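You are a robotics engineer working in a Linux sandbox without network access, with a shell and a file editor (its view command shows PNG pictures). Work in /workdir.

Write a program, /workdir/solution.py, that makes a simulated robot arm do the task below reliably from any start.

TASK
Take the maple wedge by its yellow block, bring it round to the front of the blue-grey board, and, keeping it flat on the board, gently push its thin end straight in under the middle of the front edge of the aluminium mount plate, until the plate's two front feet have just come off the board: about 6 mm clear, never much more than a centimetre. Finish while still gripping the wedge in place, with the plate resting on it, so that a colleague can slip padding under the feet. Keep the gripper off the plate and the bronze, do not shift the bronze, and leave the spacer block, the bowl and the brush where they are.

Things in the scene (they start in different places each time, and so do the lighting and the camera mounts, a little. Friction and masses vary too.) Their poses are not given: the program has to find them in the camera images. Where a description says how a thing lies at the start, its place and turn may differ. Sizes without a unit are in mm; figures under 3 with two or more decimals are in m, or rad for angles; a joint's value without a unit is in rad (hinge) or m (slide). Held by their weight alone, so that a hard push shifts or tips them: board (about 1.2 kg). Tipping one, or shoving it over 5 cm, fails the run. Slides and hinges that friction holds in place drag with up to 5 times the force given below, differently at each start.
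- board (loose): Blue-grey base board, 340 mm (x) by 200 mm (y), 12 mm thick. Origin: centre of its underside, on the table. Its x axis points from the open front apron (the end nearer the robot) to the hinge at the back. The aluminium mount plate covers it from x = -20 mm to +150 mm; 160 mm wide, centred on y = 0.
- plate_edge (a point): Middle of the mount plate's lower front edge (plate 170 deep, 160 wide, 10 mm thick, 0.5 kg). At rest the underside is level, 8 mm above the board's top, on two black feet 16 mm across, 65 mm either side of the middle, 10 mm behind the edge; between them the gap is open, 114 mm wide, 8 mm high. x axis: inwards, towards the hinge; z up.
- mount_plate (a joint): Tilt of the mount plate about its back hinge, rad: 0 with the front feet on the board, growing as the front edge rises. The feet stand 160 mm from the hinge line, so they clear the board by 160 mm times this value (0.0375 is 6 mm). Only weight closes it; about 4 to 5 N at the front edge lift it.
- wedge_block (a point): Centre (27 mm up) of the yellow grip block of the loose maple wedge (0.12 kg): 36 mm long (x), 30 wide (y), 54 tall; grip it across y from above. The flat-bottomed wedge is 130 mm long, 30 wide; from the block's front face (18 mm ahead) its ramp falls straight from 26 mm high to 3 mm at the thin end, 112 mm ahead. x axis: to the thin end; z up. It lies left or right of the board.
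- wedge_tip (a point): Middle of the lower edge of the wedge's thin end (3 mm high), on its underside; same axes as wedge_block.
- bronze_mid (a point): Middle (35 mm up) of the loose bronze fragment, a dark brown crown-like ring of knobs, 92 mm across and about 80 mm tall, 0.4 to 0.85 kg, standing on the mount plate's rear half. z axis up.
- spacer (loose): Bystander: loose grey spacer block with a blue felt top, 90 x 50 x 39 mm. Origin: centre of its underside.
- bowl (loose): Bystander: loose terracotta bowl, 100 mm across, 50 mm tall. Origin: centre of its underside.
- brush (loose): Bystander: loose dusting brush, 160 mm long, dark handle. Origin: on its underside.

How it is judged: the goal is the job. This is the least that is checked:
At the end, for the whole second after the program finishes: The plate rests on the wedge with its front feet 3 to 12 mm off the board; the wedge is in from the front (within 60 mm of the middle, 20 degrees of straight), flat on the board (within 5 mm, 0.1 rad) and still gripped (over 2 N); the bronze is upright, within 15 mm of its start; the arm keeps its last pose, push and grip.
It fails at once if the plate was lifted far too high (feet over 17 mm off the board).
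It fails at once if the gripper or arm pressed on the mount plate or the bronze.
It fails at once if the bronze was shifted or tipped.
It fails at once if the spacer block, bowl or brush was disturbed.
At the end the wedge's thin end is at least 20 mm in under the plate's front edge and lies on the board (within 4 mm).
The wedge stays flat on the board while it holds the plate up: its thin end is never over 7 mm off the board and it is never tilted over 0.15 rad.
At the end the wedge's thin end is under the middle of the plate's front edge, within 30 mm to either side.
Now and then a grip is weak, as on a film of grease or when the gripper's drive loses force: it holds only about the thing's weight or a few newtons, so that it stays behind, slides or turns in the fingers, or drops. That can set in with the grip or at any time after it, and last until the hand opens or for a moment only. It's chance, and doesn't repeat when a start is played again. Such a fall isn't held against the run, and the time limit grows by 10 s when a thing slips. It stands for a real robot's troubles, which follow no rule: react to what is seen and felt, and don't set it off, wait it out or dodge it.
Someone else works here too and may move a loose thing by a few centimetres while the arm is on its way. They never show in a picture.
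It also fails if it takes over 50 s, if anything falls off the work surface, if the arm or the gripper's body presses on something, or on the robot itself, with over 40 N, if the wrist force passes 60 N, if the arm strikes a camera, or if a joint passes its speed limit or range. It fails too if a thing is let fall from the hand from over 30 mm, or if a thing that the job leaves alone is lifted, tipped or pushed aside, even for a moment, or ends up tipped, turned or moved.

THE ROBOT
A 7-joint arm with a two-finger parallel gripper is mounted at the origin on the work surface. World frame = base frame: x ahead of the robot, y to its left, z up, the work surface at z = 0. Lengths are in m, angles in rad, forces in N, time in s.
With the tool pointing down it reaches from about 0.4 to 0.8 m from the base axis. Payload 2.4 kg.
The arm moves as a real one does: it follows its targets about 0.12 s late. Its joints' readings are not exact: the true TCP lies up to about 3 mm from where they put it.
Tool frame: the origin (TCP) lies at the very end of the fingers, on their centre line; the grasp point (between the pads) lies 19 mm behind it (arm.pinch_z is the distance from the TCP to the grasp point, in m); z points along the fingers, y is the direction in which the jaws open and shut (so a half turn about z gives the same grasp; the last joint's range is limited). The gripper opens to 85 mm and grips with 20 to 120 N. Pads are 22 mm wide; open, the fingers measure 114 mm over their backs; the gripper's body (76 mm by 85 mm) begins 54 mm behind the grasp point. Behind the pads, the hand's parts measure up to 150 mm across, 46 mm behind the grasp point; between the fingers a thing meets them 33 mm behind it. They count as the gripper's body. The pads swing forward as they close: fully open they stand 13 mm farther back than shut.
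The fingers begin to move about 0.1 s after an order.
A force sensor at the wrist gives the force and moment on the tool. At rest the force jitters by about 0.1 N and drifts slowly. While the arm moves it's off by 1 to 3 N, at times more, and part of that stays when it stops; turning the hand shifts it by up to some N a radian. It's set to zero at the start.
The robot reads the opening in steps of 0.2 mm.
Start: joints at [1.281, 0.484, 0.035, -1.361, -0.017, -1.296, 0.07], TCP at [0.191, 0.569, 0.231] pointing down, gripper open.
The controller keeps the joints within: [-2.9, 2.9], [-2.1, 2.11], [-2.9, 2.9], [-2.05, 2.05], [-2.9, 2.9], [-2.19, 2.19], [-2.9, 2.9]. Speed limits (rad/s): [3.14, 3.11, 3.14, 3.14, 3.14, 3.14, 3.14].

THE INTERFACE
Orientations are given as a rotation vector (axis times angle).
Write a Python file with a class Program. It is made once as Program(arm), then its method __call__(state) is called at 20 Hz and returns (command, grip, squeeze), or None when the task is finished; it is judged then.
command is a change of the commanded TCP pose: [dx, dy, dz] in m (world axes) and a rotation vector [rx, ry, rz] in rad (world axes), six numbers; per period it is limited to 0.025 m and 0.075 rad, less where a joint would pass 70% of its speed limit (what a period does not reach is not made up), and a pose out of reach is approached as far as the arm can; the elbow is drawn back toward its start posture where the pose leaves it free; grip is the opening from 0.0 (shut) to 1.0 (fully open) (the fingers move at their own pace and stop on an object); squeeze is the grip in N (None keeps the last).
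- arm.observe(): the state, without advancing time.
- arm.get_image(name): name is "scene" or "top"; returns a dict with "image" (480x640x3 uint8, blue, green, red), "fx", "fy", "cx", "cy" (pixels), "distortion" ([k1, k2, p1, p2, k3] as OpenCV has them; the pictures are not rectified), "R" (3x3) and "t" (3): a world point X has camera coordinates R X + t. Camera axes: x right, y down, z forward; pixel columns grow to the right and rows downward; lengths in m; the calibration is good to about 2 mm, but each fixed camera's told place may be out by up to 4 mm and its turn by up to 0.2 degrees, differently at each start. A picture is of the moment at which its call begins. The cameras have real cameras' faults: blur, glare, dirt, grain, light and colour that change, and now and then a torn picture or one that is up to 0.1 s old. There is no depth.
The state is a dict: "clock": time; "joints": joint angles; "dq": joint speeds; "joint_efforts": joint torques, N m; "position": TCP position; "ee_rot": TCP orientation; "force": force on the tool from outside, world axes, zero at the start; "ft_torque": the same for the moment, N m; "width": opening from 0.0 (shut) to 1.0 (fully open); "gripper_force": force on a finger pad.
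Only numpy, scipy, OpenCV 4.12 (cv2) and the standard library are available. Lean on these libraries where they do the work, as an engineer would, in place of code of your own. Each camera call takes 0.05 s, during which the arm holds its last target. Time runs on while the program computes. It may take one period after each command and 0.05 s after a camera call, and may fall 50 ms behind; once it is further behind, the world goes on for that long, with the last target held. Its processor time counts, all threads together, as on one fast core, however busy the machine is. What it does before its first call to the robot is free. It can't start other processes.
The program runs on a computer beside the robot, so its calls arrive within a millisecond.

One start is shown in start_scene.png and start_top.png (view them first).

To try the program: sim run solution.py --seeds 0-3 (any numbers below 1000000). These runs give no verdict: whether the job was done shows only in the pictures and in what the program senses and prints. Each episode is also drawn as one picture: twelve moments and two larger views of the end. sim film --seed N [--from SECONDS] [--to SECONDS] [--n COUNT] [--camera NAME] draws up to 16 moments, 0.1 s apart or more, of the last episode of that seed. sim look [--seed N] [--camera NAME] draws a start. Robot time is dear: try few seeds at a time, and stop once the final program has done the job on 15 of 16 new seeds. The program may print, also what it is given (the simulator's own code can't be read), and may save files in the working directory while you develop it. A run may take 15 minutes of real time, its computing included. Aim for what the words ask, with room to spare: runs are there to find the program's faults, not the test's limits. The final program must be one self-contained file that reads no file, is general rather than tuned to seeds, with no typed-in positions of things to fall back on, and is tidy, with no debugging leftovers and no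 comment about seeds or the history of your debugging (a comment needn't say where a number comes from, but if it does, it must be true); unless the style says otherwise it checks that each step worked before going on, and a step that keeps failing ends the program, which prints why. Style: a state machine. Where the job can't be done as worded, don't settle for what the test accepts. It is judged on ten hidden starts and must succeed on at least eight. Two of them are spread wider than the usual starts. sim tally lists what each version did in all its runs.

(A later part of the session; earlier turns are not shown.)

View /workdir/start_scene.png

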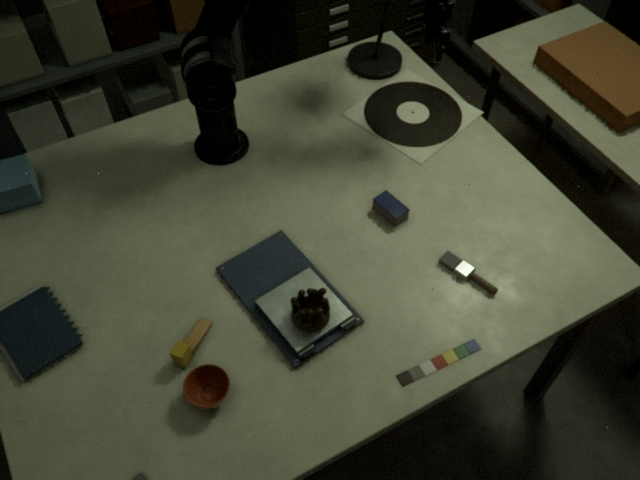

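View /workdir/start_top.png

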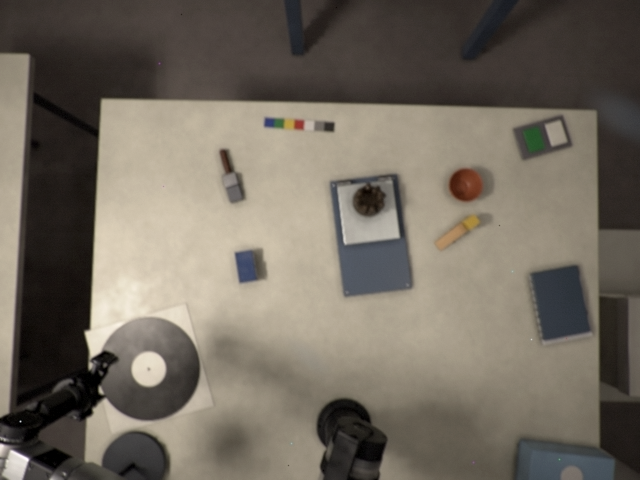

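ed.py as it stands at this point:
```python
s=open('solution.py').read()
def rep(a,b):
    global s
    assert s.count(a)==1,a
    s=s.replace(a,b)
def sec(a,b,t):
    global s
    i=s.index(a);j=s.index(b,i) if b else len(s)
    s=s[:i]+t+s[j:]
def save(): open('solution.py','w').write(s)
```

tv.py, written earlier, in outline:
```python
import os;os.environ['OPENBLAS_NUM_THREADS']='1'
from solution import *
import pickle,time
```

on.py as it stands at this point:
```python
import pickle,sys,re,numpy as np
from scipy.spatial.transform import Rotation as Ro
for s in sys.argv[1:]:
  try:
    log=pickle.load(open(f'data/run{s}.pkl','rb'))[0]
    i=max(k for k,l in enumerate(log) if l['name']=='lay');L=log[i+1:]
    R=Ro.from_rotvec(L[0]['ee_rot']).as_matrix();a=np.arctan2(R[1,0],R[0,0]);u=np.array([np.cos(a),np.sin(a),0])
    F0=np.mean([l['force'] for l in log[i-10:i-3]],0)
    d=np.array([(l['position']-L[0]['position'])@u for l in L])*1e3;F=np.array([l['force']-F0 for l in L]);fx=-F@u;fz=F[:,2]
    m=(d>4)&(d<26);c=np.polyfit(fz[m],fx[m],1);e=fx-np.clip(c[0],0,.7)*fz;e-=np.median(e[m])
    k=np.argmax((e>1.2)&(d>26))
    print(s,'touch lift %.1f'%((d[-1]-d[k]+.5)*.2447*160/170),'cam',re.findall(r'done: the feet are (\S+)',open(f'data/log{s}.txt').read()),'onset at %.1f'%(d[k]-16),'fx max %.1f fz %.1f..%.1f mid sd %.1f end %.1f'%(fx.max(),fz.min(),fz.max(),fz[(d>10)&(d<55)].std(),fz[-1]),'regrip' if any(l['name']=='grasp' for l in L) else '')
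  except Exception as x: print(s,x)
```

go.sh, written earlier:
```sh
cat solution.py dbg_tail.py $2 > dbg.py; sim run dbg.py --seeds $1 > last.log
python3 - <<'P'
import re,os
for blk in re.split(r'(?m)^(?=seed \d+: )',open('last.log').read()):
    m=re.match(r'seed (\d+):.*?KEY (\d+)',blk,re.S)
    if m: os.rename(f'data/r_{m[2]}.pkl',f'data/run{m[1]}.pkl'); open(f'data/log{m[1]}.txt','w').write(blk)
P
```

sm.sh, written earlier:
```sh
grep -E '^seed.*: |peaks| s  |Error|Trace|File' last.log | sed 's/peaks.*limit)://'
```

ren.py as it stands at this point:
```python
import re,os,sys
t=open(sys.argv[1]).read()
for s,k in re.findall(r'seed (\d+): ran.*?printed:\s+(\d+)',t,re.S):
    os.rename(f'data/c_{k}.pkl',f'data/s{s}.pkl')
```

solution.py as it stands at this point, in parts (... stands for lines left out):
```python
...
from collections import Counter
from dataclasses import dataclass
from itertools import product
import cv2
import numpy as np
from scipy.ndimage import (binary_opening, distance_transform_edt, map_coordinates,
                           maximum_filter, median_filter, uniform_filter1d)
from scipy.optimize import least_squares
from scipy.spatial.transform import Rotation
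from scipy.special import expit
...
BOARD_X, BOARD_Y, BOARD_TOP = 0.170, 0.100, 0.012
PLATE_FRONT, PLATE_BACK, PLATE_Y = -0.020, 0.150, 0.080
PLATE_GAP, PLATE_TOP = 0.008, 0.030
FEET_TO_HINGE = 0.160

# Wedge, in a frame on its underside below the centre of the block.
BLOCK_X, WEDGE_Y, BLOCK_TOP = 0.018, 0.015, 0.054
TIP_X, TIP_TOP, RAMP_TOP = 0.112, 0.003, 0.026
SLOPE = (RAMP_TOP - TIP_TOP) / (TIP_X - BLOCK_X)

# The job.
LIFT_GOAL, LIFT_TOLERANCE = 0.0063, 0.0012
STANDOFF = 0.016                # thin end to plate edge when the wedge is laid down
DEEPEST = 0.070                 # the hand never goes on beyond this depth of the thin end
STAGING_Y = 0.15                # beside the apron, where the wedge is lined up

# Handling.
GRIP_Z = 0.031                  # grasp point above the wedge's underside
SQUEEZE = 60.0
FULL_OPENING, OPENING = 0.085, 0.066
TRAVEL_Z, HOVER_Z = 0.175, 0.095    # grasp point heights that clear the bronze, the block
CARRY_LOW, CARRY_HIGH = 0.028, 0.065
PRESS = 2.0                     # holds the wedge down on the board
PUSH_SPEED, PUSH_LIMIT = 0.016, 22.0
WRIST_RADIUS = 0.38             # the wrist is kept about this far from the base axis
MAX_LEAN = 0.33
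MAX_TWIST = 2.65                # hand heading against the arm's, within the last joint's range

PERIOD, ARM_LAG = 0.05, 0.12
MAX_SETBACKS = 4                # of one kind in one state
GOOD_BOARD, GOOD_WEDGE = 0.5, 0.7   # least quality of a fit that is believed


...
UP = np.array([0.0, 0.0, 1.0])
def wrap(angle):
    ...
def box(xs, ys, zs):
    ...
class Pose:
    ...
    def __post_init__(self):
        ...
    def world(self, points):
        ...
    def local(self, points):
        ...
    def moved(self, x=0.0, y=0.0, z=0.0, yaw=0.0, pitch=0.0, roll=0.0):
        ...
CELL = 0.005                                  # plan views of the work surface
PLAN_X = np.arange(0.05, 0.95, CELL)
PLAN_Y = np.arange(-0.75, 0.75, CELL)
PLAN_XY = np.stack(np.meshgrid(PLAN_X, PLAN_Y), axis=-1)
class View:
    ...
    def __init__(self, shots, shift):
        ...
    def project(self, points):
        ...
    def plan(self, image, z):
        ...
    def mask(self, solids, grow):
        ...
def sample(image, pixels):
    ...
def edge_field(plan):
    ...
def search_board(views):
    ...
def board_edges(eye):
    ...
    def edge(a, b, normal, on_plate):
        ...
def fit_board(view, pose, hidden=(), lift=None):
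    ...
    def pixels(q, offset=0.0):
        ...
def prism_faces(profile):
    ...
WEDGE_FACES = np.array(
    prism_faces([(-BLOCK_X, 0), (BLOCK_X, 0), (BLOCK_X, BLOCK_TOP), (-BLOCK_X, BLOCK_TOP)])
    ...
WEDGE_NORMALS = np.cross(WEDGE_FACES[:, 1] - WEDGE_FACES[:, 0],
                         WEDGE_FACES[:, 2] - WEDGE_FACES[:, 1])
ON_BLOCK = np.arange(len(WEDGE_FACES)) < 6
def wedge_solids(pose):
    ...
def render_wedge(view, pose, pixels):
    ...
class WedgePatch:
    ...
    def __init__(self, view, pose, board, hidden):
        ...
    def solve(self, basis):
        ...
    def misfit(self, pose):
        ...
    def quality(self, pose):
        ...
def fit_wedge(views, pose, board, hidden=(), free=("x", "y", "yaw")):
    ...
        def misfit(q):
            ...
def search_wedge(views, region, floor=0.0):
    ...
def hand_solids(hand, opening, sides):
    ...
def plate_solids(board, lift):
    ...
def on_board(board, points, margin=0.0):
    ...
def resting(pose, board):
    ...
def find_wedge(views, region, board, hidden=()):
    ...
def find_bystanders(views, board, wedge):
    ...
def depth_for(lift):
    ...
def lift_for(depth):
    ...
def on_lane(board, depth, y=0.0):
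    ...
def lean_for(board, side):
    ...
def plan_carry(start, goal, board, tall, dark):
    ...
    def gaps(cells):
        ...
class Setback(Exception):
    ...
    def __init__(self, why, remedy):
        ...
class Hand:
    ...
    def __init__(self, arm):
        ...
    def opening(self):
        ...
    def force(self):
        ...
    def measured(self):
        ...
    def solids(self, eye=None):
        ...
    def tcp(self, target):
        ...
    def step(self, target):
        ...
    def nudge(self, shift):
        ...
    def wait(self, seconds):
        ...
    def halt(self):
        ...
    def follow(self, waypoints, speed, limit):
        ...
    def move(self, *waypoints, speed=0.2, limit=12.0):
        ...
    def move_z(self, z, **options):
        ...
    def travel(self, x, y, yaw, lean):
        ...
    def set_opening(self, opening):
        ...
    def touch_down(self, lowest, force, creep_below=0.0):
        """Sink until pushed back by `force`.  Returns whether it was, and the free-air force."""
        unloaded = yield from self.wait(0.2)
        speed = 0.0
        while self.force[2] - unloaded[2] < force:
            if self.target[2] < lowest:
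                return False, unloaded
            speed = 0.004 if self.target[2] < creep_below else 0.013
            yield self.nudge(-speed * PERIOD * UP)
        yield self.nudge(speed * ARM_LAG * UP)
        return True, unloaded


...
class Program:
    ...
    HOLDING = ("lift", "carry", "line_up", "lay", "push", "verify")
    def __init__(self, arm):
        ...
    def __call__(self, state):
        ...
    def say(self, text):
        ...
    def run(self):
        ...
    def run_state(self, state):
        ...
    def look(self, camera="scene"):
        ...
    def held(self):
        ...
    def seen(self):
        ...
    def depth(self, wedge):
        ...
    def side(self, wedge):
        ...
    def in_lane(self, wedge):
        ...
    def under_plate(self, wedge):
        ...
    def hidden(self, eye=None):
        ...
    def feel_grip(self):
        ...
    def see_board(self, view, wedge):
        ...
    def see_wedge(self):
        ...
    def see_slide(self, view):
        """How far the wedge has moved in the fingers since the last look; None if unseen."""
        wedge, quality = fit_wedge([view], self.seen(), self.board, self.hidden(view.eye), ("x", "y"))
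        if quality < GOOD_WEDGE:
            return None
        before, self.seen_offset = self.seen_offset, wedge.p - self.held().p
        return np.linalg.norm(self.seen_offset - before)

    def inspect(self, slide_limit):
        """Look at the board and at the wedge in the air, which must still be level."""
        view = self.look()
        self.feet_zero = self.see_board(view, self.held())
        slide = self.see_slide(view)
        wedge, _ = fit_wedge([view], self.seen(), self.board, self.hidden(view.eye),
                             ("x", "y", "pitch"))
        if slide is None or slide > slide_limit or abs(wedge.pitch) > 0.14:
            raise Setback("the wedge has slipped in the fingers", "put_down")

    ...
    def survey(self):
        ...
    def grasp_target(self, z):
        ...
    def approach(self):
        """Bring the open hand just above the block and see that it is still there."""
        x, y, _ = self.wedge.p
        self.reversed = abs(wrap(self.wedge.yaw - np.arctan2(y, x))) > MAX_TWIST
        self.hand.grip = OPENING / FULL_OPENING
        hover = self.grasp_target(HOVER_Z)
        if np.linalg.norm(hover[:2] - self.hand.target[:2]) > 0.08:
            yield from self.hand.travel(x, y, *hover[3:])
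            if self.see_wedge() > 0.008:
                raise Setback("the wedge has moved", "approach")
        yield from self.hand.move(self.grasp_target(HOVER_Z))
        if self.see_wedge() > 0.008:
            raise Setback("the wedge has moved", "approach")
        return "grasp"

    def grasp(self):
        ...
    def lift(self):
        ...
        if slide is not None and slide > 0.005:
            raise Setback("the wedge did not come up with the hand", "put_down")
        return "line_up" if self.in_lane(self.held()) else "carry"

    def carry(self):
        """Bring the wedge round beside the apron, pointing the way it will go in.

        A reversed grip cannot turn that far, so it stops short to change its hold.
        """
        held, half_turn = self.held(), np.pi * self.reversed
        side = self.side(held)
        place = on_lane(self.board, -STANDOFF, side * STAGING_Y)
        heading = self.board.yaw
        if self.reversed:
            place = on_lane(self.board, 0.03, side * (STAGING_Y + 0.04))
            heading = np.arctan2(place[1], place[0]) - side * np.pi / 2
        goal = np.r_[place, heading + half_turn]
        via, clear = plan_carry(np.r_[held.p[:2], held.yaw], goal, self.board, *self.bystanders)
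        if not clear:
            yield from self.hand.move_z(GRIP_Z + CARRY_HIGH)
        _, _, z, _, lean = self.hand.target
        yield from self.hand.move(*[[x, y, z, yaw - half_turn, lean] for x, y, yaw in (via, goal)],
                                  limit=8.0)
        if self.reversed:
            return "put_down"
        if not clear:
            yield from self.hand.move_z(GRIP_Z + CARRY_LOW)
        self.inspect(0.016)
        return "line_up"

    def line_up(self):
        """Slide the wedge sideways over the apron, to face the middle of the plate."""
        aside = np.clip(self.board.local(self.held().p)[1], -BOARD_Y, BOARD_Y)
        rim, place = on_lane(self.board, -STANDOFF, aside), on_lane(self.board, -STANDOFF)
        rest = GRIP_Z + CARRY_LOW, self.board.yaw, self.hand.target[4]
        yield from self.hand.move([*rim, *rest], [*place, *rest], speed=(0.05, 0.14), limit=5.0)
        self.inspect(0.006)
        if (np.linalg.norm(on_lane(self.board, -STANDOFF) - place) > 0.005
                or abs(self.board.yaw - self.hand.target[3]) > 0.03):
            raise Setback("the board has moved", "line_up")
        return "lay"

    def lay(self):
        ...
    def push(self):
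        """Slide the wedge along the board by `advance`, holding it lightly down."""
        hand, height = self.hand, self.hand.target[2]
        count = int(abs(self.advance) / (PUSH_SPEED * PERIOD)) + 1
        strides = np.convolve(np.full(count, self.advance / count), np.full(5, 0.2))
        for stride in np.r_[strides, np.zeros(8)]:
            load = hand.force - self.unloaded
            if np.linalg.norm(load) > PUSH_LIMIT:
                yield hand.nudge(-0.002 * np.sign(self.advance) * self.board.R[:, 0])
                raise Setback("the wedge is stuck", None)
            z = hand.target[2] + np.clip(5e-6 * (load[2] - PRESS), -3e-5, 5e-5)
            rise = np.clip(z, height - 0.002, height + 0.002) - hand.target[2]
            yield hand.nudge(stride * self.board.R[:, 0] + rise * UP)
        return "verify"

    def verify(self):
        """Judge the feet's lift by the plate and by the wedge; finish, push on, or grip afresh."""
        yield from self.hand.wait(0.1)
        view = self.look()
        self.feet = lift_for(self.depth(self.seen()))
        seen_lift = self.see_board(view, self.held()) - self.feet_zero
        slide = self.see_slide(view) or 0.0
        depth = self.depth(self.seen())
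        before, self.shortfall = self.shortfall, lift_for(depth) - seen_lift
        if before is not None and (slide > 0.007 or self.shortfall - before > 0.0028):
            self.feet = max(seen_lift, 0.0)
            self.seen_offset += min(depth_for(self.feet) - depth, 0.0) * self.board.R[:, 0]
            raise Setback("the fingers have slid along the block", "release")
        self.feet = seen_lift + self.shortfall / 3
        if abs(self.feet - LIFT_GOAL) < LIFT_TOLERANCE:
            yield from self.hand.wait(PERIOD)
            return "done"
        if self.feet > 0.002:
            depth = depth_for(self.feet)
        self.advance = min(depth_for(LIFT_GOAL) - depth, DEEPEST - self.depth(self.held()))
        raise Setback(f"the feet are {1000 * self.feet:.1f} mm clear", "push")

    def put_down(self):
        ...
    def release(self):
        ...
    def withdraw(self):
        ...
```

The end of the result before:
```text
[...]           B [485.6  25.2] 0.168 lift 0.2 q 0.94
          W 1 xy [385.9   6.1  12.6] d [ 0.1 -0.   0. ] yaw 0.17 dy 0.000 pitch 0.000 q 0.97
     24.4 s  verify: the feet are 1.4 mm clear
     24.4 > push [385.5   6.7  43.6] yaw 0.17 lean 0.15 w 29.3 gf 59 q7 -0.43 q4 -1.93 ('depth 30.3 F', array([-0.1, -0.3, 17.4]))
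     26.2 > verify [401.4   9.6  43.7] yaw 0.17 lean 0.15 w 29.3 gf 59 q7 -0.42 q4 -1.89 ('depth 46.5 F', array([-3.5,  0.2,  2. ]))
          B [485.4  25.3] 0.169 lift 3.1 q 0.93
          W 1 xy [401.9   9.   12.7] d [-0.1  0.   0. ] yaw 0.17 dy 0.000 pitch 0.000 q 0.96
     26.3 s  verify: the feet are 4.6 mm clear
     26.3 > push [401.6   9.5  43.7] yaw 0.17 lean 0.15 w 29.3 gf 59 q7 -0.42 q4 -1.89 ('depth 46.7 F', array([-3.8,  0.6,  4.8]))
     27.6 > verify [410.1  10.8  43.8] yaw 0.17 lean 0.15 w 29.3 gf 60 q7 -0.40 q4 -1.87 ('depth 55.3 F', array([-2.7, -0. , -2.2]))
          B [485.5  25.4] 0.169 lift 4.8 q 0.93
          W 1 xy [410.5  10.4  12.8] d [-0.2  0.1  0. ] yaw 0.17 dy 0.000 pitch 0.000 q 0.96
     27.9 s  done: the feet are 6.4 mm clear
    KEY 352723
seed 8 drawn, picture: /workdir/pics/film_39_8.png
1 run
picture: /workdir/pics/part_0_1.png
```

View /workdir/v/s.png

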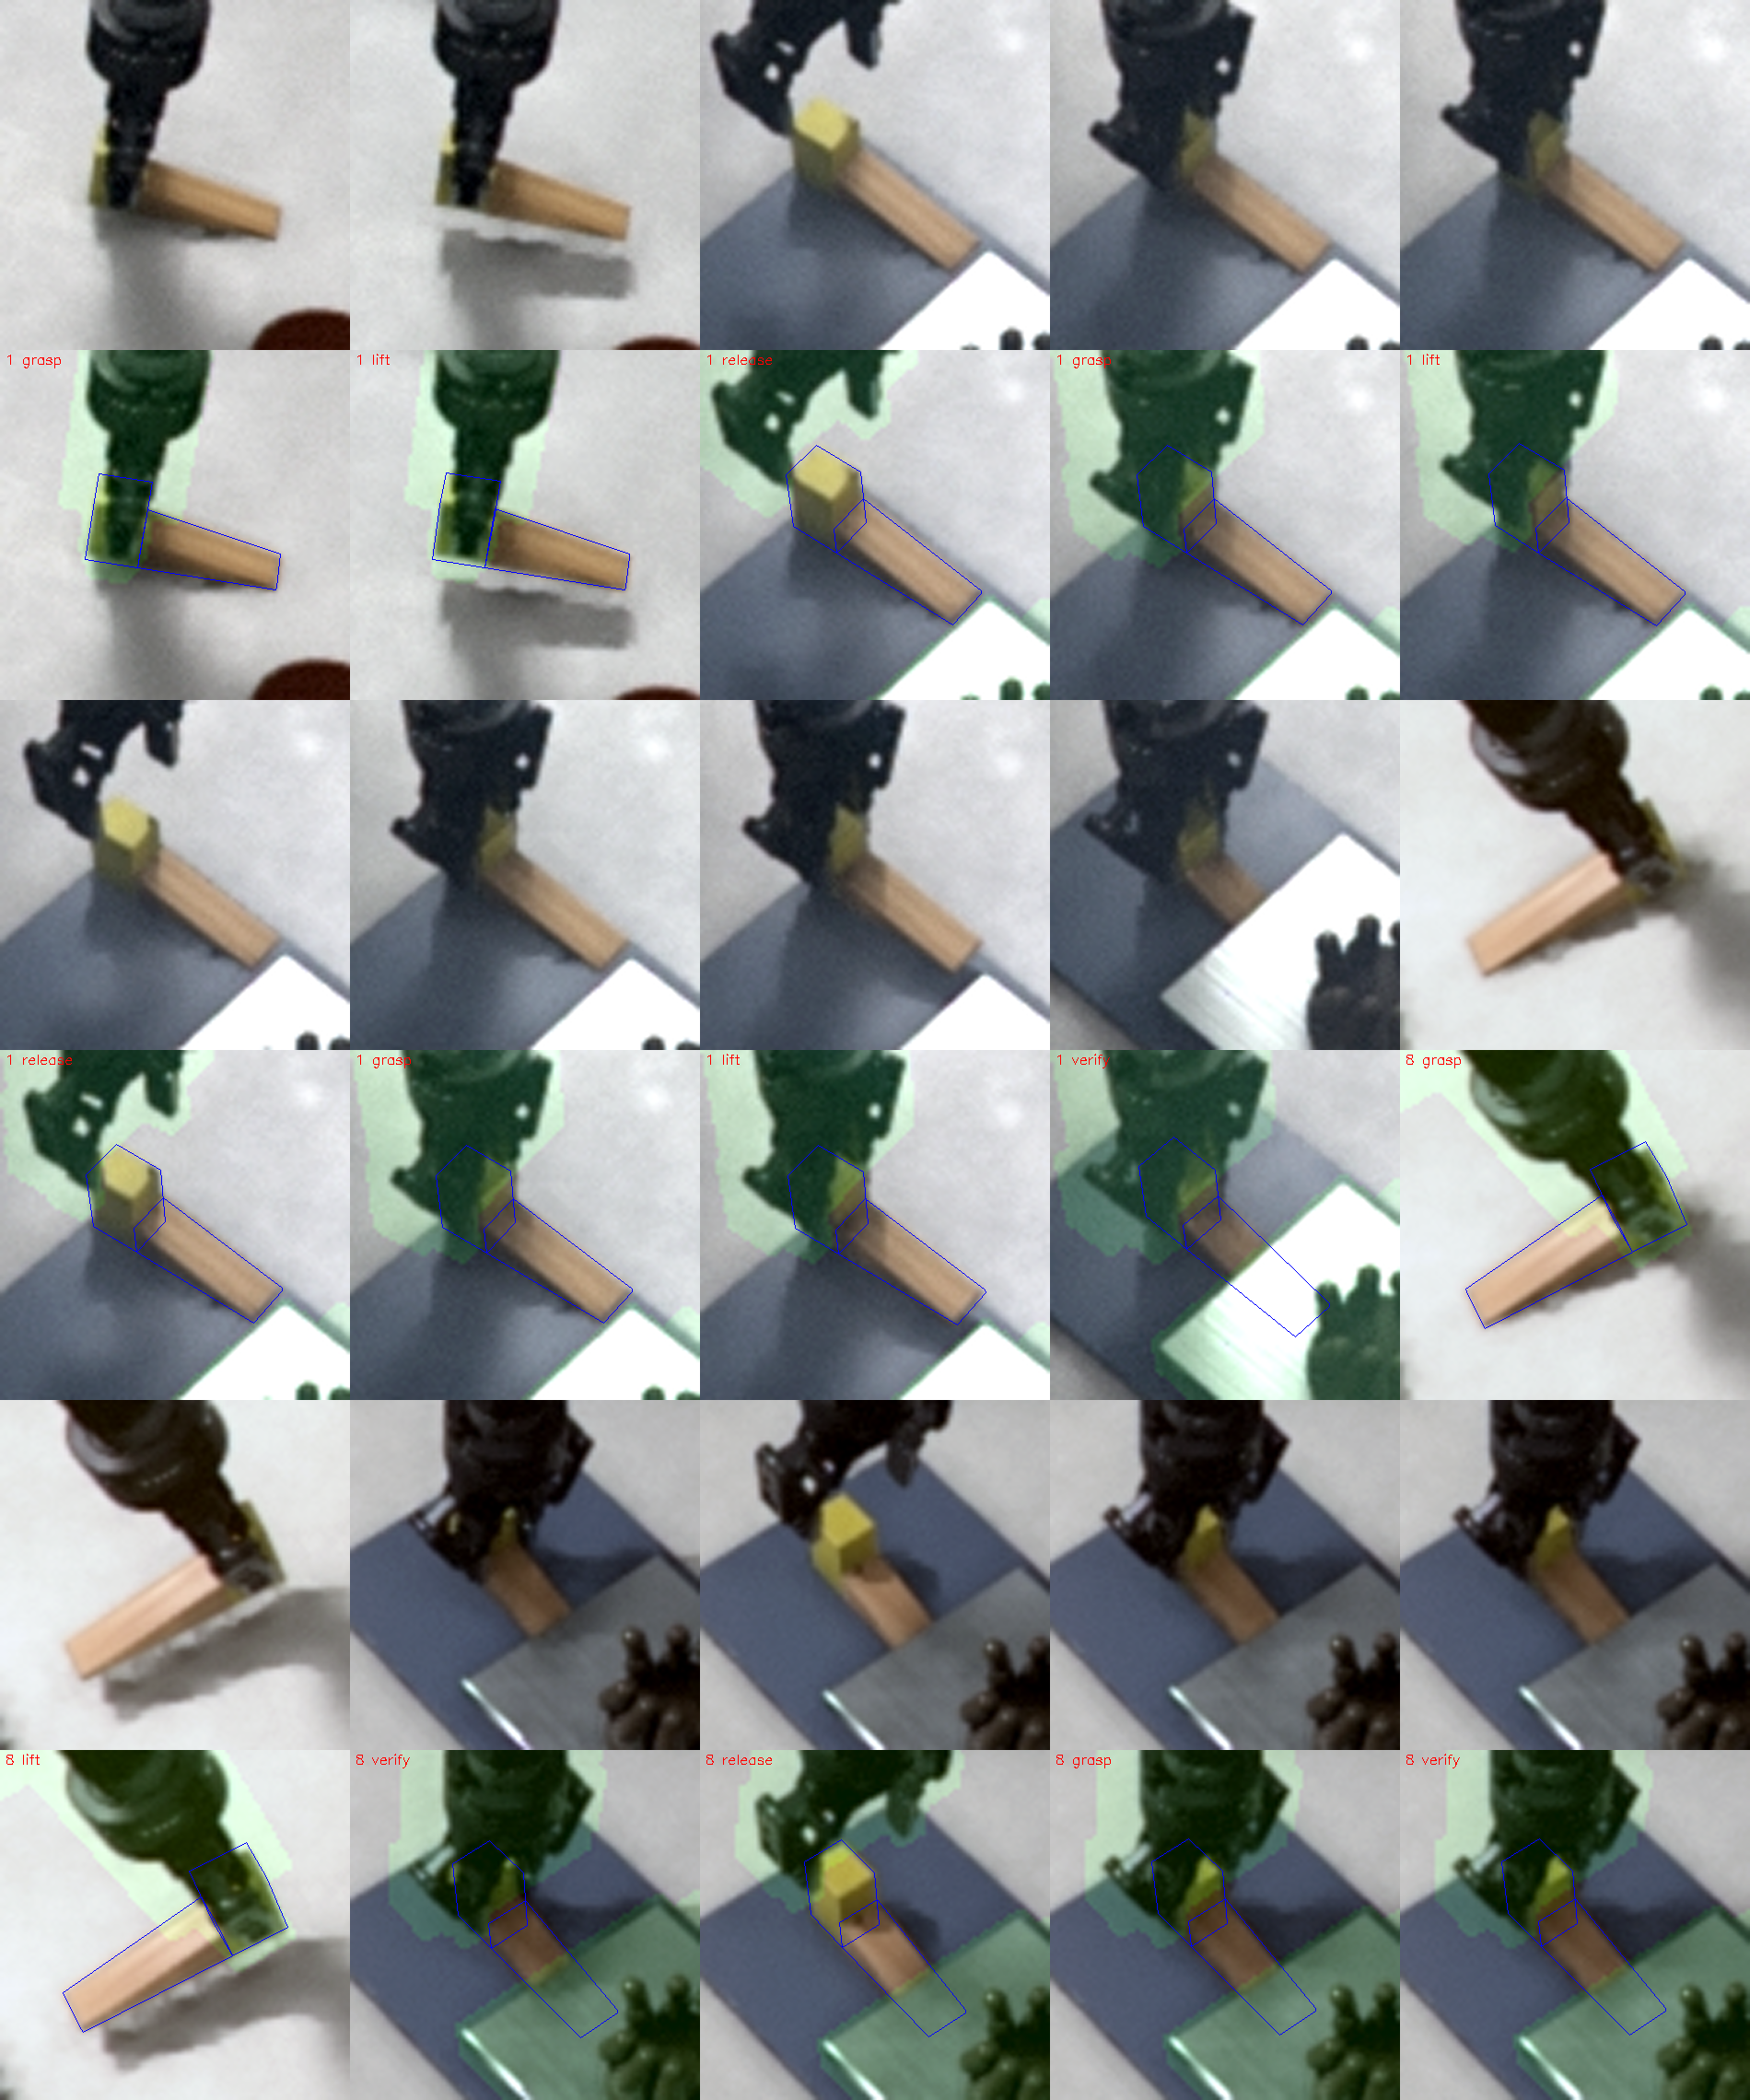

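```bash
cd /workdir; python3 - <<'E'
from ed import *
rep('DEEPEST = 0.070                 # the hand never goes on beyond this depth of the thin end','DEEPEST = 0.060                 # the thin end goes no deeper, whatever lift is seen')
rep('DEEPEST - self.depth(self.held()))','DEEPEST - self.depth(self.seen()))')
rep('MAX_TWIST = 2.65','MAX_TWIST = 2.55')
rep('else 0.013','else 0.011')
rep('''            place = on_lane(self.board, 0.03, side * (STAGING_Y + 0.04))
            heading = np.arctan2(place[1], place[0]) - side * np.pi / 2
''','''            for aside in np.arange(0.22, 0.5, 0.02):
                place = on_lane(self.board, 0.02, side * aside)
                if np.linalg.norm(place) > WRIST_RADIUS + 0.06:
                    break
            heading = np.arctan2(place[1], place[0]) + np.pi / 2
''')
save()
E
cat > tby.py <<'E'
from tv import *
T=[]
for s in range(20):
    d=pickle.load(open(f'data/s{s}.pkl','rb'));V=[View(d[n][:3],np.zeros(3)) for n in('top','scene')]
    b=fit_board(V[1],search_board(V))[0];r=np.linalg.norm(PLAN_XY,axis=2);w=find_wedge(V,abs(r-.55)<.3,b,plate_solids(b,0))
    t,k=find_bystanders(V,b,w);im=np.clip(V[0].plan(V[0].image,0)*170,0,255).astype('uint8');im[k]=(0,255,255);im[t]=(255,0,255)
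    br=np.arctan2(w.p[1],w.p[0]);st=np.r_[w.p[:2],br+wrap(w.yaw-br)];g=np.r_[on_lane(b,-STANDOFF,np.sign(b.local(w.p)[1])*STAGING_Y),b.yaw]
    via,c=plan_carry(st,g,b,t,k)
    for q in np.r_[np.linspace(st,via,6),np.linspace(via,g,6)]:
        e=(Pose([*q[:2],0],q[2]).world([[0,0,0],[TIP_X,0,0]])[:,:2]-PLAN_XY[0,0])/CELL;cv2.polylines(im,[e.astype(np.int32)],0,(0,120,0) if c else (0,0,255))
    T.append(im.transpose(1,0,2)[::-1,::-1])
cv2.imwrite('v/s.png',cv2.resize(np.vstack([np.hstack(T[i:i+4]) for i in range(0,20,4)]),None,fx=1.5,fy=1.5))
E
python3 tby.py; echo "lean_for=lambda b,s:MAX_LEAN" > i2.py; bash go.sh 16 i2.py; bash sm.sh; sed -n '/> carry/,$p' last.log | cut -c1-130; bash go.sh 11; bash sm.sh; python3 on.py 16 11
```

View /workdir/v/s.png

```text
seed 16: ran (27.05 s, 0.25 s of it while the program computed)
   {'wrist_N': 15.29, 'joint_speed': 0.26}; upsets: ['wedge was moved 20 mm at 1.2 s']
      1.9 s  approach: the wedge has moved
     10.9 s  line_up: the wedge has slipped in the fingers
     25.8 s  done: the feet are 5.2 mm clear
seed 16 drawn, picture: /workdir/pics/film_40_16.png
      6.5 > carry [380.  345.7  59.3] yaw 1.51 lean 0.33 w 29.3 gf 59 q7 -0.51 q4 -1.61 ('depth -102.6 F', array([ 0. , -0. , -1.2
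          plan [ 38.   34.6 150.7] [ 36.1  33.4 110.6] [34.3 26.3 -9.6] True
          B [476.   99.4] -0.096 lift -1.9 q 0.97
          W 1 xy [344.4 266.   28.7] d [-1.4  2.9  0. ] yaw -0.10 dy 0.000 pitch 0.000 q 0.93
          W 1 xypt [349.4 263.3  28.7] d [ 5.  -2.7  0. ] yaw -0.10 dy 0.000 pitch -0.071 q 0.94
      8.4 > line_up [343.4 263.7  59.7] yaw -0.10 lean 0.33 w 29.3 gf 59 q7 0.43 q4 -1.77 ('depth -15.7 F', array([-5.5,  2.8, -1.
          B [475.6  99.4] -0.094 lift -2.2 q 0.98
          W 1 xy [330.3 116.6  28.3] d [0.4 0.1 0. ] yaw -0.10 dy 0.000 pitch 0.000 q 0.92
          W 1 xypt [344.3 111.9  28.3] d [14.  -4.7  0. ] yaw -0.10 dy 0.000 pitch -0.150 q 0.94
     10.9 s  line_up: the wedge has slipped in the fingers
     10.9 > put_down [328.9 114.2  59.3] yaw -0.10 lean 0.33 w 29.3 gf 59 q7 0.18 q4 -1.97 ('depth -15.4 F', array([-5.3,  2.9, -1
     12.5 > release [328.9 113.9  47.4] yaw -0.10 lean 0.33 w 29.3 gf 59 q7 0.17 q4 -1.98 ('depth -15.5 F', array([-5.2,  2.6, -0.
          B [475.7  99.5] -0.094 lift -2.4 q 0.97
          W 1 xyyw [329.  116.2  12. ] d [-1.2 -0.1  0. ] yaw -0.08 dy 0.011 pitch 0.000 q 0.95
     14.0 > approach [328.7 114.  107.2] yaw -0.10 lean 0.33 w 66.1 gf 0 q7 0.22 q4 -1.94 ('depth -15.8 F', array([-5.2,  2.5, -0.
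          B [475.8  99.4] -0.094 lift -2.4 q 0.97
          W 1 xyyw [329.  116.1  12. ] d [-0. -0.  0.] yaw -0.08 dy 0.000 pitch 0.000 q 0.95
     14.8 > grasp [329.3 116.3 107.5] yaw -0.09 lean 0.33 w 66.1 gf 0 q7 0.22 q4 -1.94 ('depth -15.4 F', array([-5.2,  2.6, -0.1])
          W 1 xy [330.3 117.7  12.6] d [1.1 1.2 0. ] yaw -0.08 dy 0.000 pitch 0.000 q 0.94
     16.9 > lift [329.3 116.5  43.6] yaw -0.08 lean 0.33 w 29.3 gf 59 q7 0.16 q4 -1.97 ('depth -15.4 F', array([ 2. , -0.1, 15.1])
          W 1 xy [330.8 117.5  28.3] d [ 0.7 -0.3  0. ] yaw -0.08 dy 0.000 pitch 0.000 q 0.92
     17.9 > line_up [329.1 116.5  59.3] yaw -0.08 lean 0.33 w 29.3 gf 59 q7 0.18 q4 -1.97 ('depth -15.6 F', array([-0.1, -0.2, -1.
          B [475.5  99.4] -0.094 lift -2.3 q 0.98
          W 1 xy [330.4 114.8  28.5] d [0.1 0.  0. ] yaw -0.09 dy 0.000 pitch 0.000 q 0.93
          W 1 xypt [338.  111.8  28.5] d [ 7.6 -3.   0. ] yaw -0.09 dy 0.000 pitch -0.092 q 0.93
     18.8 > lay [328.6 113.8  59.5] yaw -0.09 lean 0.33 w 29.3 gf 59 q7 0.18 q4 -1.97 ('depth -15.7 F', array([-0.2, -0.2, -1.2]))
     20.9 > push [328.6 113.7  43.7] yaw -0.09 lean 0.33 w 29.3 gf 60 q7 0.16 q4 -1.98 ('depth -15.7 F', array([ 0.5, -0. ,  9.3])
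     25.4 > verify [390.3 108.   43.8] yaw -0.09 lean 0.33 w 29.3 gf 59 q7 0.17 q4 -1.83 ('depth 46.3 F', array([-4.6, -0.8,  3.7]
          B [475.7  99.4] -0.095 lift 2.6 q 0.98
          W 1 xy [389.6 109.8  12.8] d [-2.7  0.9  0. ] yaw -0.09 dy 0.000 pitch 0.000 q 0.94
     25.8 s  done: the feet are 5.2 mm clear
    KEY 857066
seed 16 drawn, picture: /workdir/pics/film_40_16.png
1 run
seed 11: ran (37.95 s, 0.25 s of it while the program computed)
   {'wrist_N': 10.65, 'joint_speed': 0.46}
     36.6 s  done: the feet are 5.4 mm clear
seed 11 drawn, picture: /workdir/pics/film_41_11.png
16 touch lift 5.3 cam ['5.2'] onset at 23.7 fx max 5.9 fz -0.4..10.9 mid sd 1.5 end -0.1 
11 touch lift 6.2 cam ['5.4'] onset at 23.2 fx max 5.2 fz -1.2..11.2 mid sd 1.7 end -1.2
```

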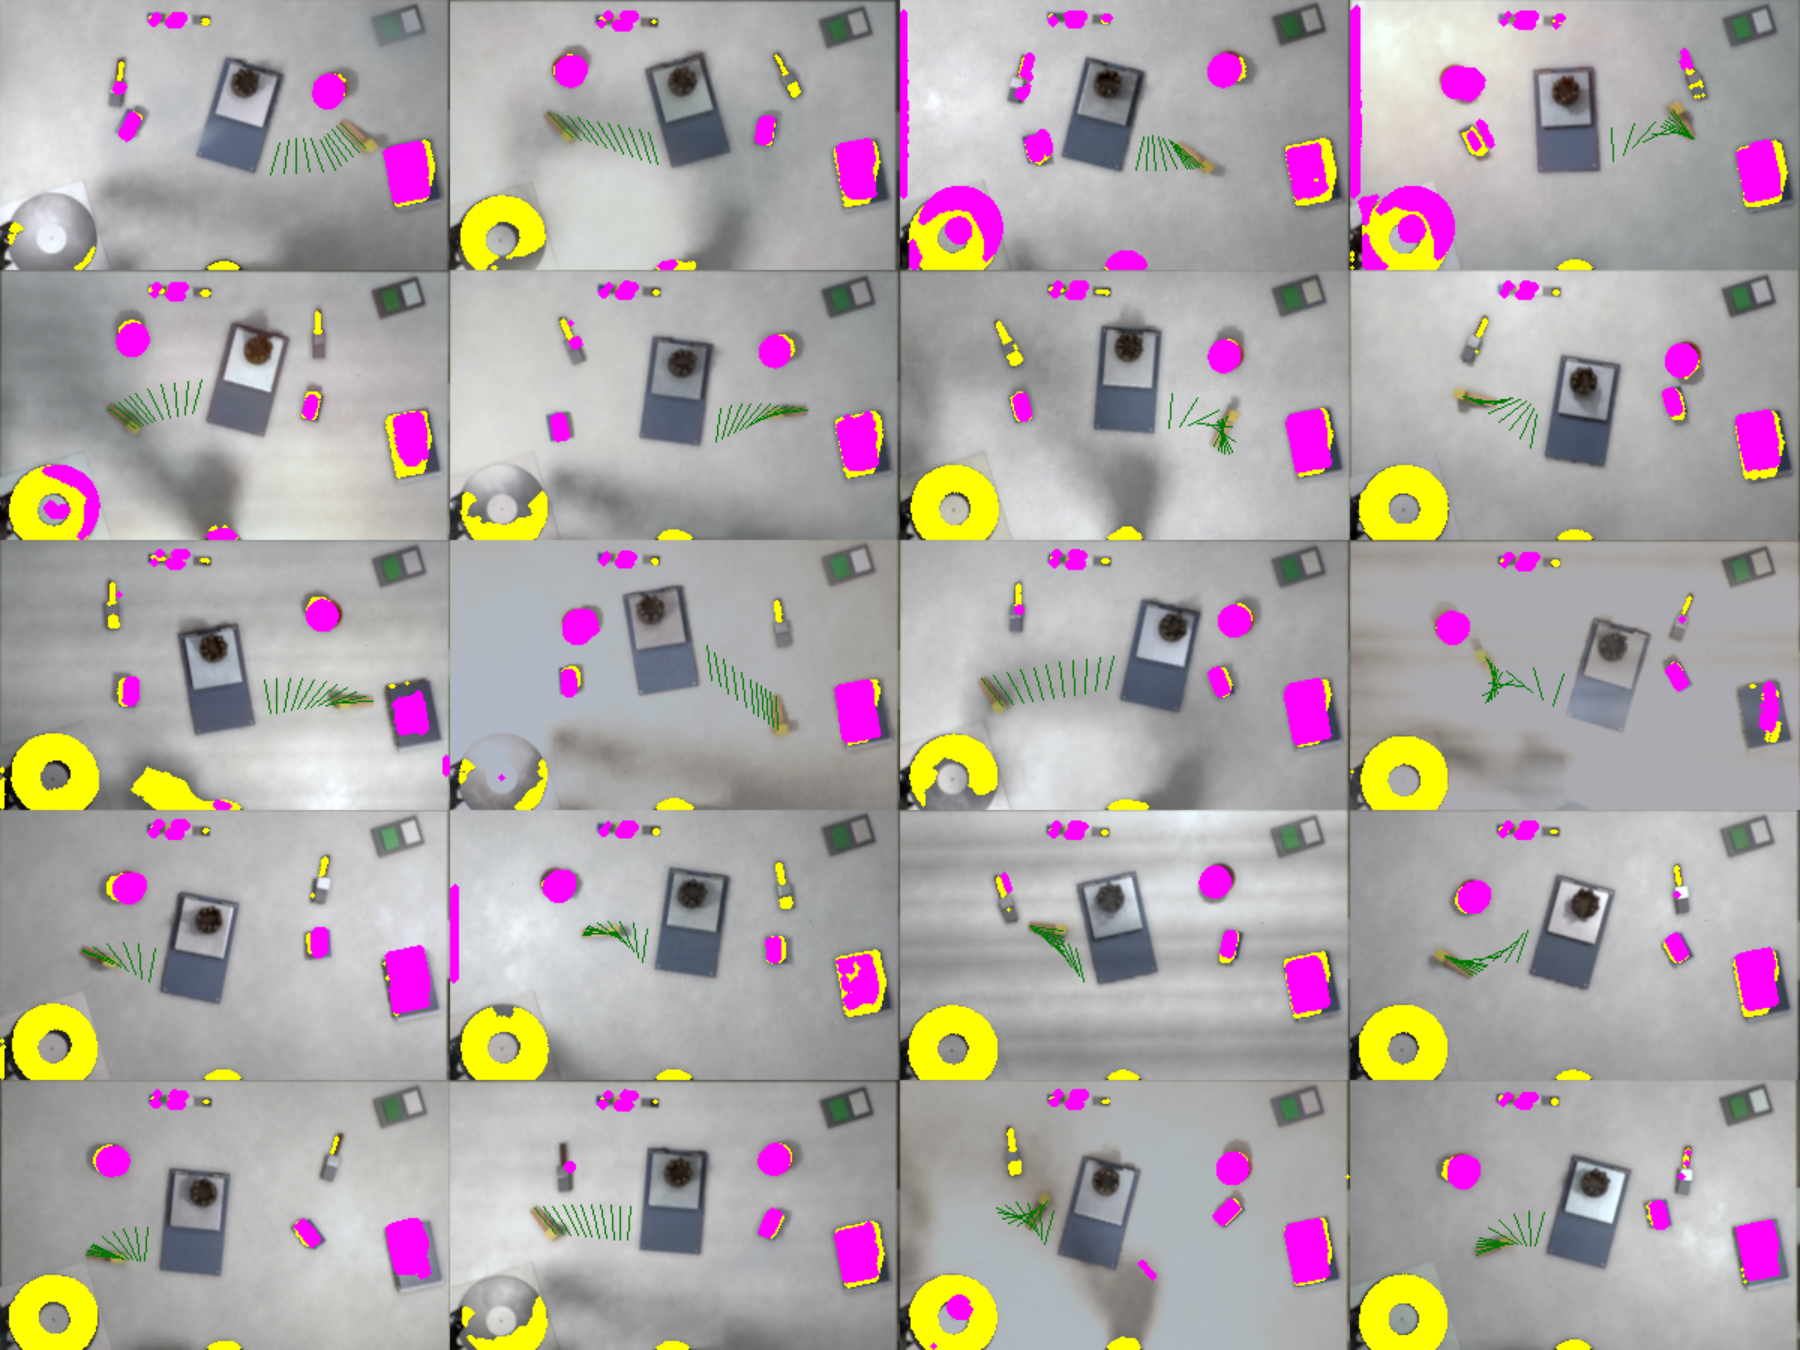

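```bash
cd /workdir; grep -E ' > |plan' data/log11.txt | cut -c1-100; python3 - <<'E'
from ed import *
rep('LIFT_GOAL, LIFT_TOLERANCE = 0.0063, 0.0012','LIFT_GOAL, LIFT_TOLERANCE = 0.0065, 0.0013')
sec('    def inspect','    # States','''    def inspect(self, slide_limit, droop_limit):
        """Look at the board, and at how the wedge hangs in the fingers."""
        view = self.look()
        self.feet_zero = self.see_board(view, self.held())
        slide = self.see_slide(view)
        wedge, _ = fit_wedge([view], self.seen(), self.board, self.hidden(view.eye),
                             ("x", "y", "pitch"))
        if slide is None or slide > slide_limit or wedge.pitch > droop_limit:
            raise Setback("the wedge has slipped in the fingers", "put_down")

''')
rep('self.inspect(0.016)','self.inspect(slide_limit=0.016, droop_limit=0.14)')
rep('self.inspect(0.006)','self.inspect(slide_limit=0.006, droop_limit=0.2)')
rep('''        A reversed grip cannot turn that far, so it stops short to change its hold.
''','''        A reversed grip cannot turn that far, so it stops short to change its hold.
        A wedge that was propped on the board's rim is also put down, to be gripped level.
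''')
rep('''        side = self.side(held)
''','''        side = self.side(held)
        propped = on_board(self.board, held.world([TIP_X, 0, 0]), WEDGE_Y / 2)
''')
rep('''        if self.reversed:
            return "put_down"
        if not clear:
            yield from self.hand.move_z(GRIP_Z + CARRY_LOW)
''','''        if not clear:
            touched, _ = yield from self.hand.touch_down(GRIP_Z + CARRY_LOW, 4.0)
            if touched:
                raise Setback("the wedge hangs too low in the fingers", "put_down")
        if self.reversed or propped:
            return "put_down"
''')
rep('''            if np.linalg.norm(load) > PUSH_LIMIT:
                yield hand.nudge(-0.002 * np.sign(self.advance) * self.board.R[:, 0])
                raise Setback("the wedge is stuck", None)
''','''            resistance = -load @ inward - 0.5 * max(load[2], 0)
            if resistance > 5.0 and -0.008 < self.depth(self.seen()) < 0.008:
                yield from hand.move(hand.measured() - [*(STANDOFF * inward), 0, 0],
                                     speed=0.03, limit=30.0)
                raise Setback("the thin end did not go into the gap", "release")
            if resistance > PUSH_LIMIT:
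                yield from hand.halt()
                raise Setback("the wedge is stuck", None)
''')
rep('hand, height = self.hand, self.hand.target[2]','hand, height, inward = self.hand, self.hand.target[2], self.board.R[:, 0]')
rep('stride * self.board.R[:, 0] + rise','stride * inward + rise')
rep('0.016, 22.0','0.016, 16.0')
rep('''        yield from self.hand.move(self.grasp_target(HOVER_Z))
        if self.see_wedge() > 0.008:
            raise Setback("the wedge has moved", "approach")
''','''        hover = self.grasp_target(HOVER_Z)
        if np.any(np.abs(hover - self.hand.target) > [0.006, 0.006, 0.006, 0.1, 0.05]):
            yield from self.hand.move(hover)
        if self.see_wedge() > 0.008:
            raise Setback("the wedge has moved", "approach")
''')
save()
E
bash go.sh 100-107; bash sm.sh;  python3 on.py $(seq 100 107)
```

```text
      0.0 > survey [190.7 568.5 249.6] yaw 1.25 lean 0.00 w 85.0 gf 0 q7 0.07 q4 -1.36 
      0.1 > approach [190.7 568.5 249.6] yaw 1.25 lean 0.00 w 85.0 gf 0 q7 0.07 q4 -1.36 
      3.6 > grasp [558.5 300.   95. ] yaw 0.46 lean -0.00 w 66.1 gf 0 q7 0.05 q4 -1.39 
      5.8 > lift [557.3 300.   30.9] yaw 0.46 lean -0.00 w 29.3 gf 60 q7 0.08 q4 -1.44 ('depth -118.
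      6.9 > carry [557.5 300.1  59.2] yaw 0.46 lean -0.00 w 29.3 gf 60 q7 0.09 q4 -1.44 ('depth -118
          plan [ 55.8  30.  360.5] [ 56.4  30.5 360.5] [ 45.   12.9 499.2] False
      9.6 > put_down [450.9 129.2  97.1] yaw 1.85 lean -0.00 w 29.3 gf 60 q7 -1.43 q4 -1.96 ('depth 
     15.4 > release [450.2 129.5  35.5] yaw 1.85 lean -0.00 w 29.3 gf 60 q7 -1.54 q4 -1.95 ('depth -
     16.9 > approach [450.1 129.5  95.2] yaw 1.85 lean -0.00 w 66.1 gf 0 q7 -1.54 q4 -1.91 ('depth -
     20.1 > grasp [451.3 133.3  95.5] yaw -1.27 lean 0.09 w 66.1 gf 0 q7 1.21 q4 -1.79 ('depth -30.6
     22.3 > lift [451.2 132.8  31.5] yaw -1.27 lean 0.09 w 29.3 gf 59 q7 1.22 q4 -1.85 ('depth -30.5
     23.4 > carry [451.3 132.9  59.6] yaw -1.27 lean 0.09 w 29.3 gf 59 q7 1.27 q4 -1.85 ('depth -30.
          plan [  45.1   13.3 -127.3] [ 45.4  16.2 -52.9] [ 39.6   7.2 -28.1] False
     26.9 > line_up [395.9  72.1  59.2] yaw -0.28 lean 0.09 w 29.3 gf 59 q7 0.37 q4 -2.02 ('depth -1
     29.4 > lay [354.7 -71.6  59.4] yaw -0.28 lean 0.09 w 29.3 gf 59 q7 -0.18 q4 -2.04 ('depth -15.7
     31.7 > push [354.4 -71.9  43.3] yaw -0.28 lean 0.09 w 29.3 gf 60 q7 -0.23 q4 -2.04 ('depth -15.
     36.4 > verify [416.7 -89.9  43.5] yaw -0.28 lean 0.09 w 29.3 gf 60 q7 -0.22 q4 -1.88 ('depth 49
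seed 100: ran (22.27 s, 0.27 s of it while the program computed)
   {'wrist_N': 12.2, 'joint_speed': 0.57}
     21.0 s  done: the feet are 5.5 mm clear
seed 101: ran (33.6 s, 0.25 s of it while the program computed)
   {'wrist_N': 7.02, 'joint_speed': 0.37}
     32.3 s  done: the feet are 6.0 mm clear
seed 102: ran (19.94 s, 0.24 s of it while the program computed)
   {'wrist_N': 11.47, 'joint_speed': 0.24}; upsets: ['wedge was moved 26 mm at 1.7 s']
      2.4 s  approach: the wedge has moved
     18.6 s  done: the feet are 5.7 mm clear
seed 103: ran (20.42 s, 0.27 s of it while the program computed)
   {'wrist_N': 11.14, 'joint_speed': 0.43}; upsets: ['wedge was moved 18 mm at 1.7 s']
      2.8 s  approach: the wedge has moved
     19.1 s  done: the feet are 5.7 mm clear
seed 104: ran (25.45 s, 0.25 s of it while the program computed)
   {'wrist_N': 11.1, 'joint_speed': 0.43}
     24.1 s  done: the feet are 5.7 mm clear
seed 105: ran (19.6 s, 0.3 s of it while the program computed)
   {'wrist_N': 11.16, 'joint_speed': 0.3}; upsets: ['wedge was moved 29 mm at 1.6 s']
      2.1 s  approach: the wedge has moved
     18.3 s  done: the feet are 6.0 mm clear
seed 106: ran (22.04 s, 0.39 s of it while the program computed)
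   {'wrist_N': 8.84, 'joint_speed': 0.43}
     20.7 s  done: the feet are 5.8 mm clear
seed 107: ran (20.98 s, 0.23 s of it while the program computed)
   {'wrist_N': 9.13, 'joint_speed': 0.3}
     19.7 s  done: the feet are 5.5 mm clear
seed 100 drawn, picture: /workdir/pics/film_49_100.png
seed 101 drawn, picture: /workdir/pics/film_49_101.png
seed 102 drawn, picture: /workdir/pics/film_49_102.png
seed 103 drawn, picture: /workdir/pics/film_49_103.png
seed 104 drawn, picture: /workdir/pics/film_49_104.png
seed 105 drawn, picture: /workdir/pics/film_49_105.png
seed 106 drawn, picture: /workdir/pics/film_49_106.png
seed 107 drawn, picture: /workdir/pics/film_49_107.png
100 touch lift 6.4 cam ['5.5'] onset at 21.7 fx max 6.7 fz -4.2..12.0 mid sd 1.4 end -4.2 
101 touch lift 6.5 cam ['6.0'] onset at 13.7 fx max 6.0 fz 0.1..6.3 mid sd 1.6 end 3.4 
102 touch lift 6.3 cam ['5.7'] onset at 25.4 fx max 4.9 fz -1.7..12.7 mid sd 1.3 end -1.7 
103 touch lift 6.1 cam ['5.7'] onset at 21.2 fx max 4.9 fz -2.7..11.8 mid sd 1.6 end -2.7 
104 touch lift 6.0 cam ['5.7'] onset at 20.5 fx max 5.2 fz -4.3..11.3 mid sd 2.8 end -4.3 
105 touch lift 6.6 cam ['6.0'] onset at 24.7 fx max 6.4 fz -1.6..11.8 mid sd 2.2 end -1.6 
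106 touch lift 6.5 cam ['5.8'] onset at 20.1 fx max 4.8 fz -0.2..10.1 mid sd 2.2 end 4.9 
107 touch lift 5.9 cam ['5.5'] onset at 21.0 fx max 6.0 fz -0.3..7.0 mid sd 1.0 end 0.4
```

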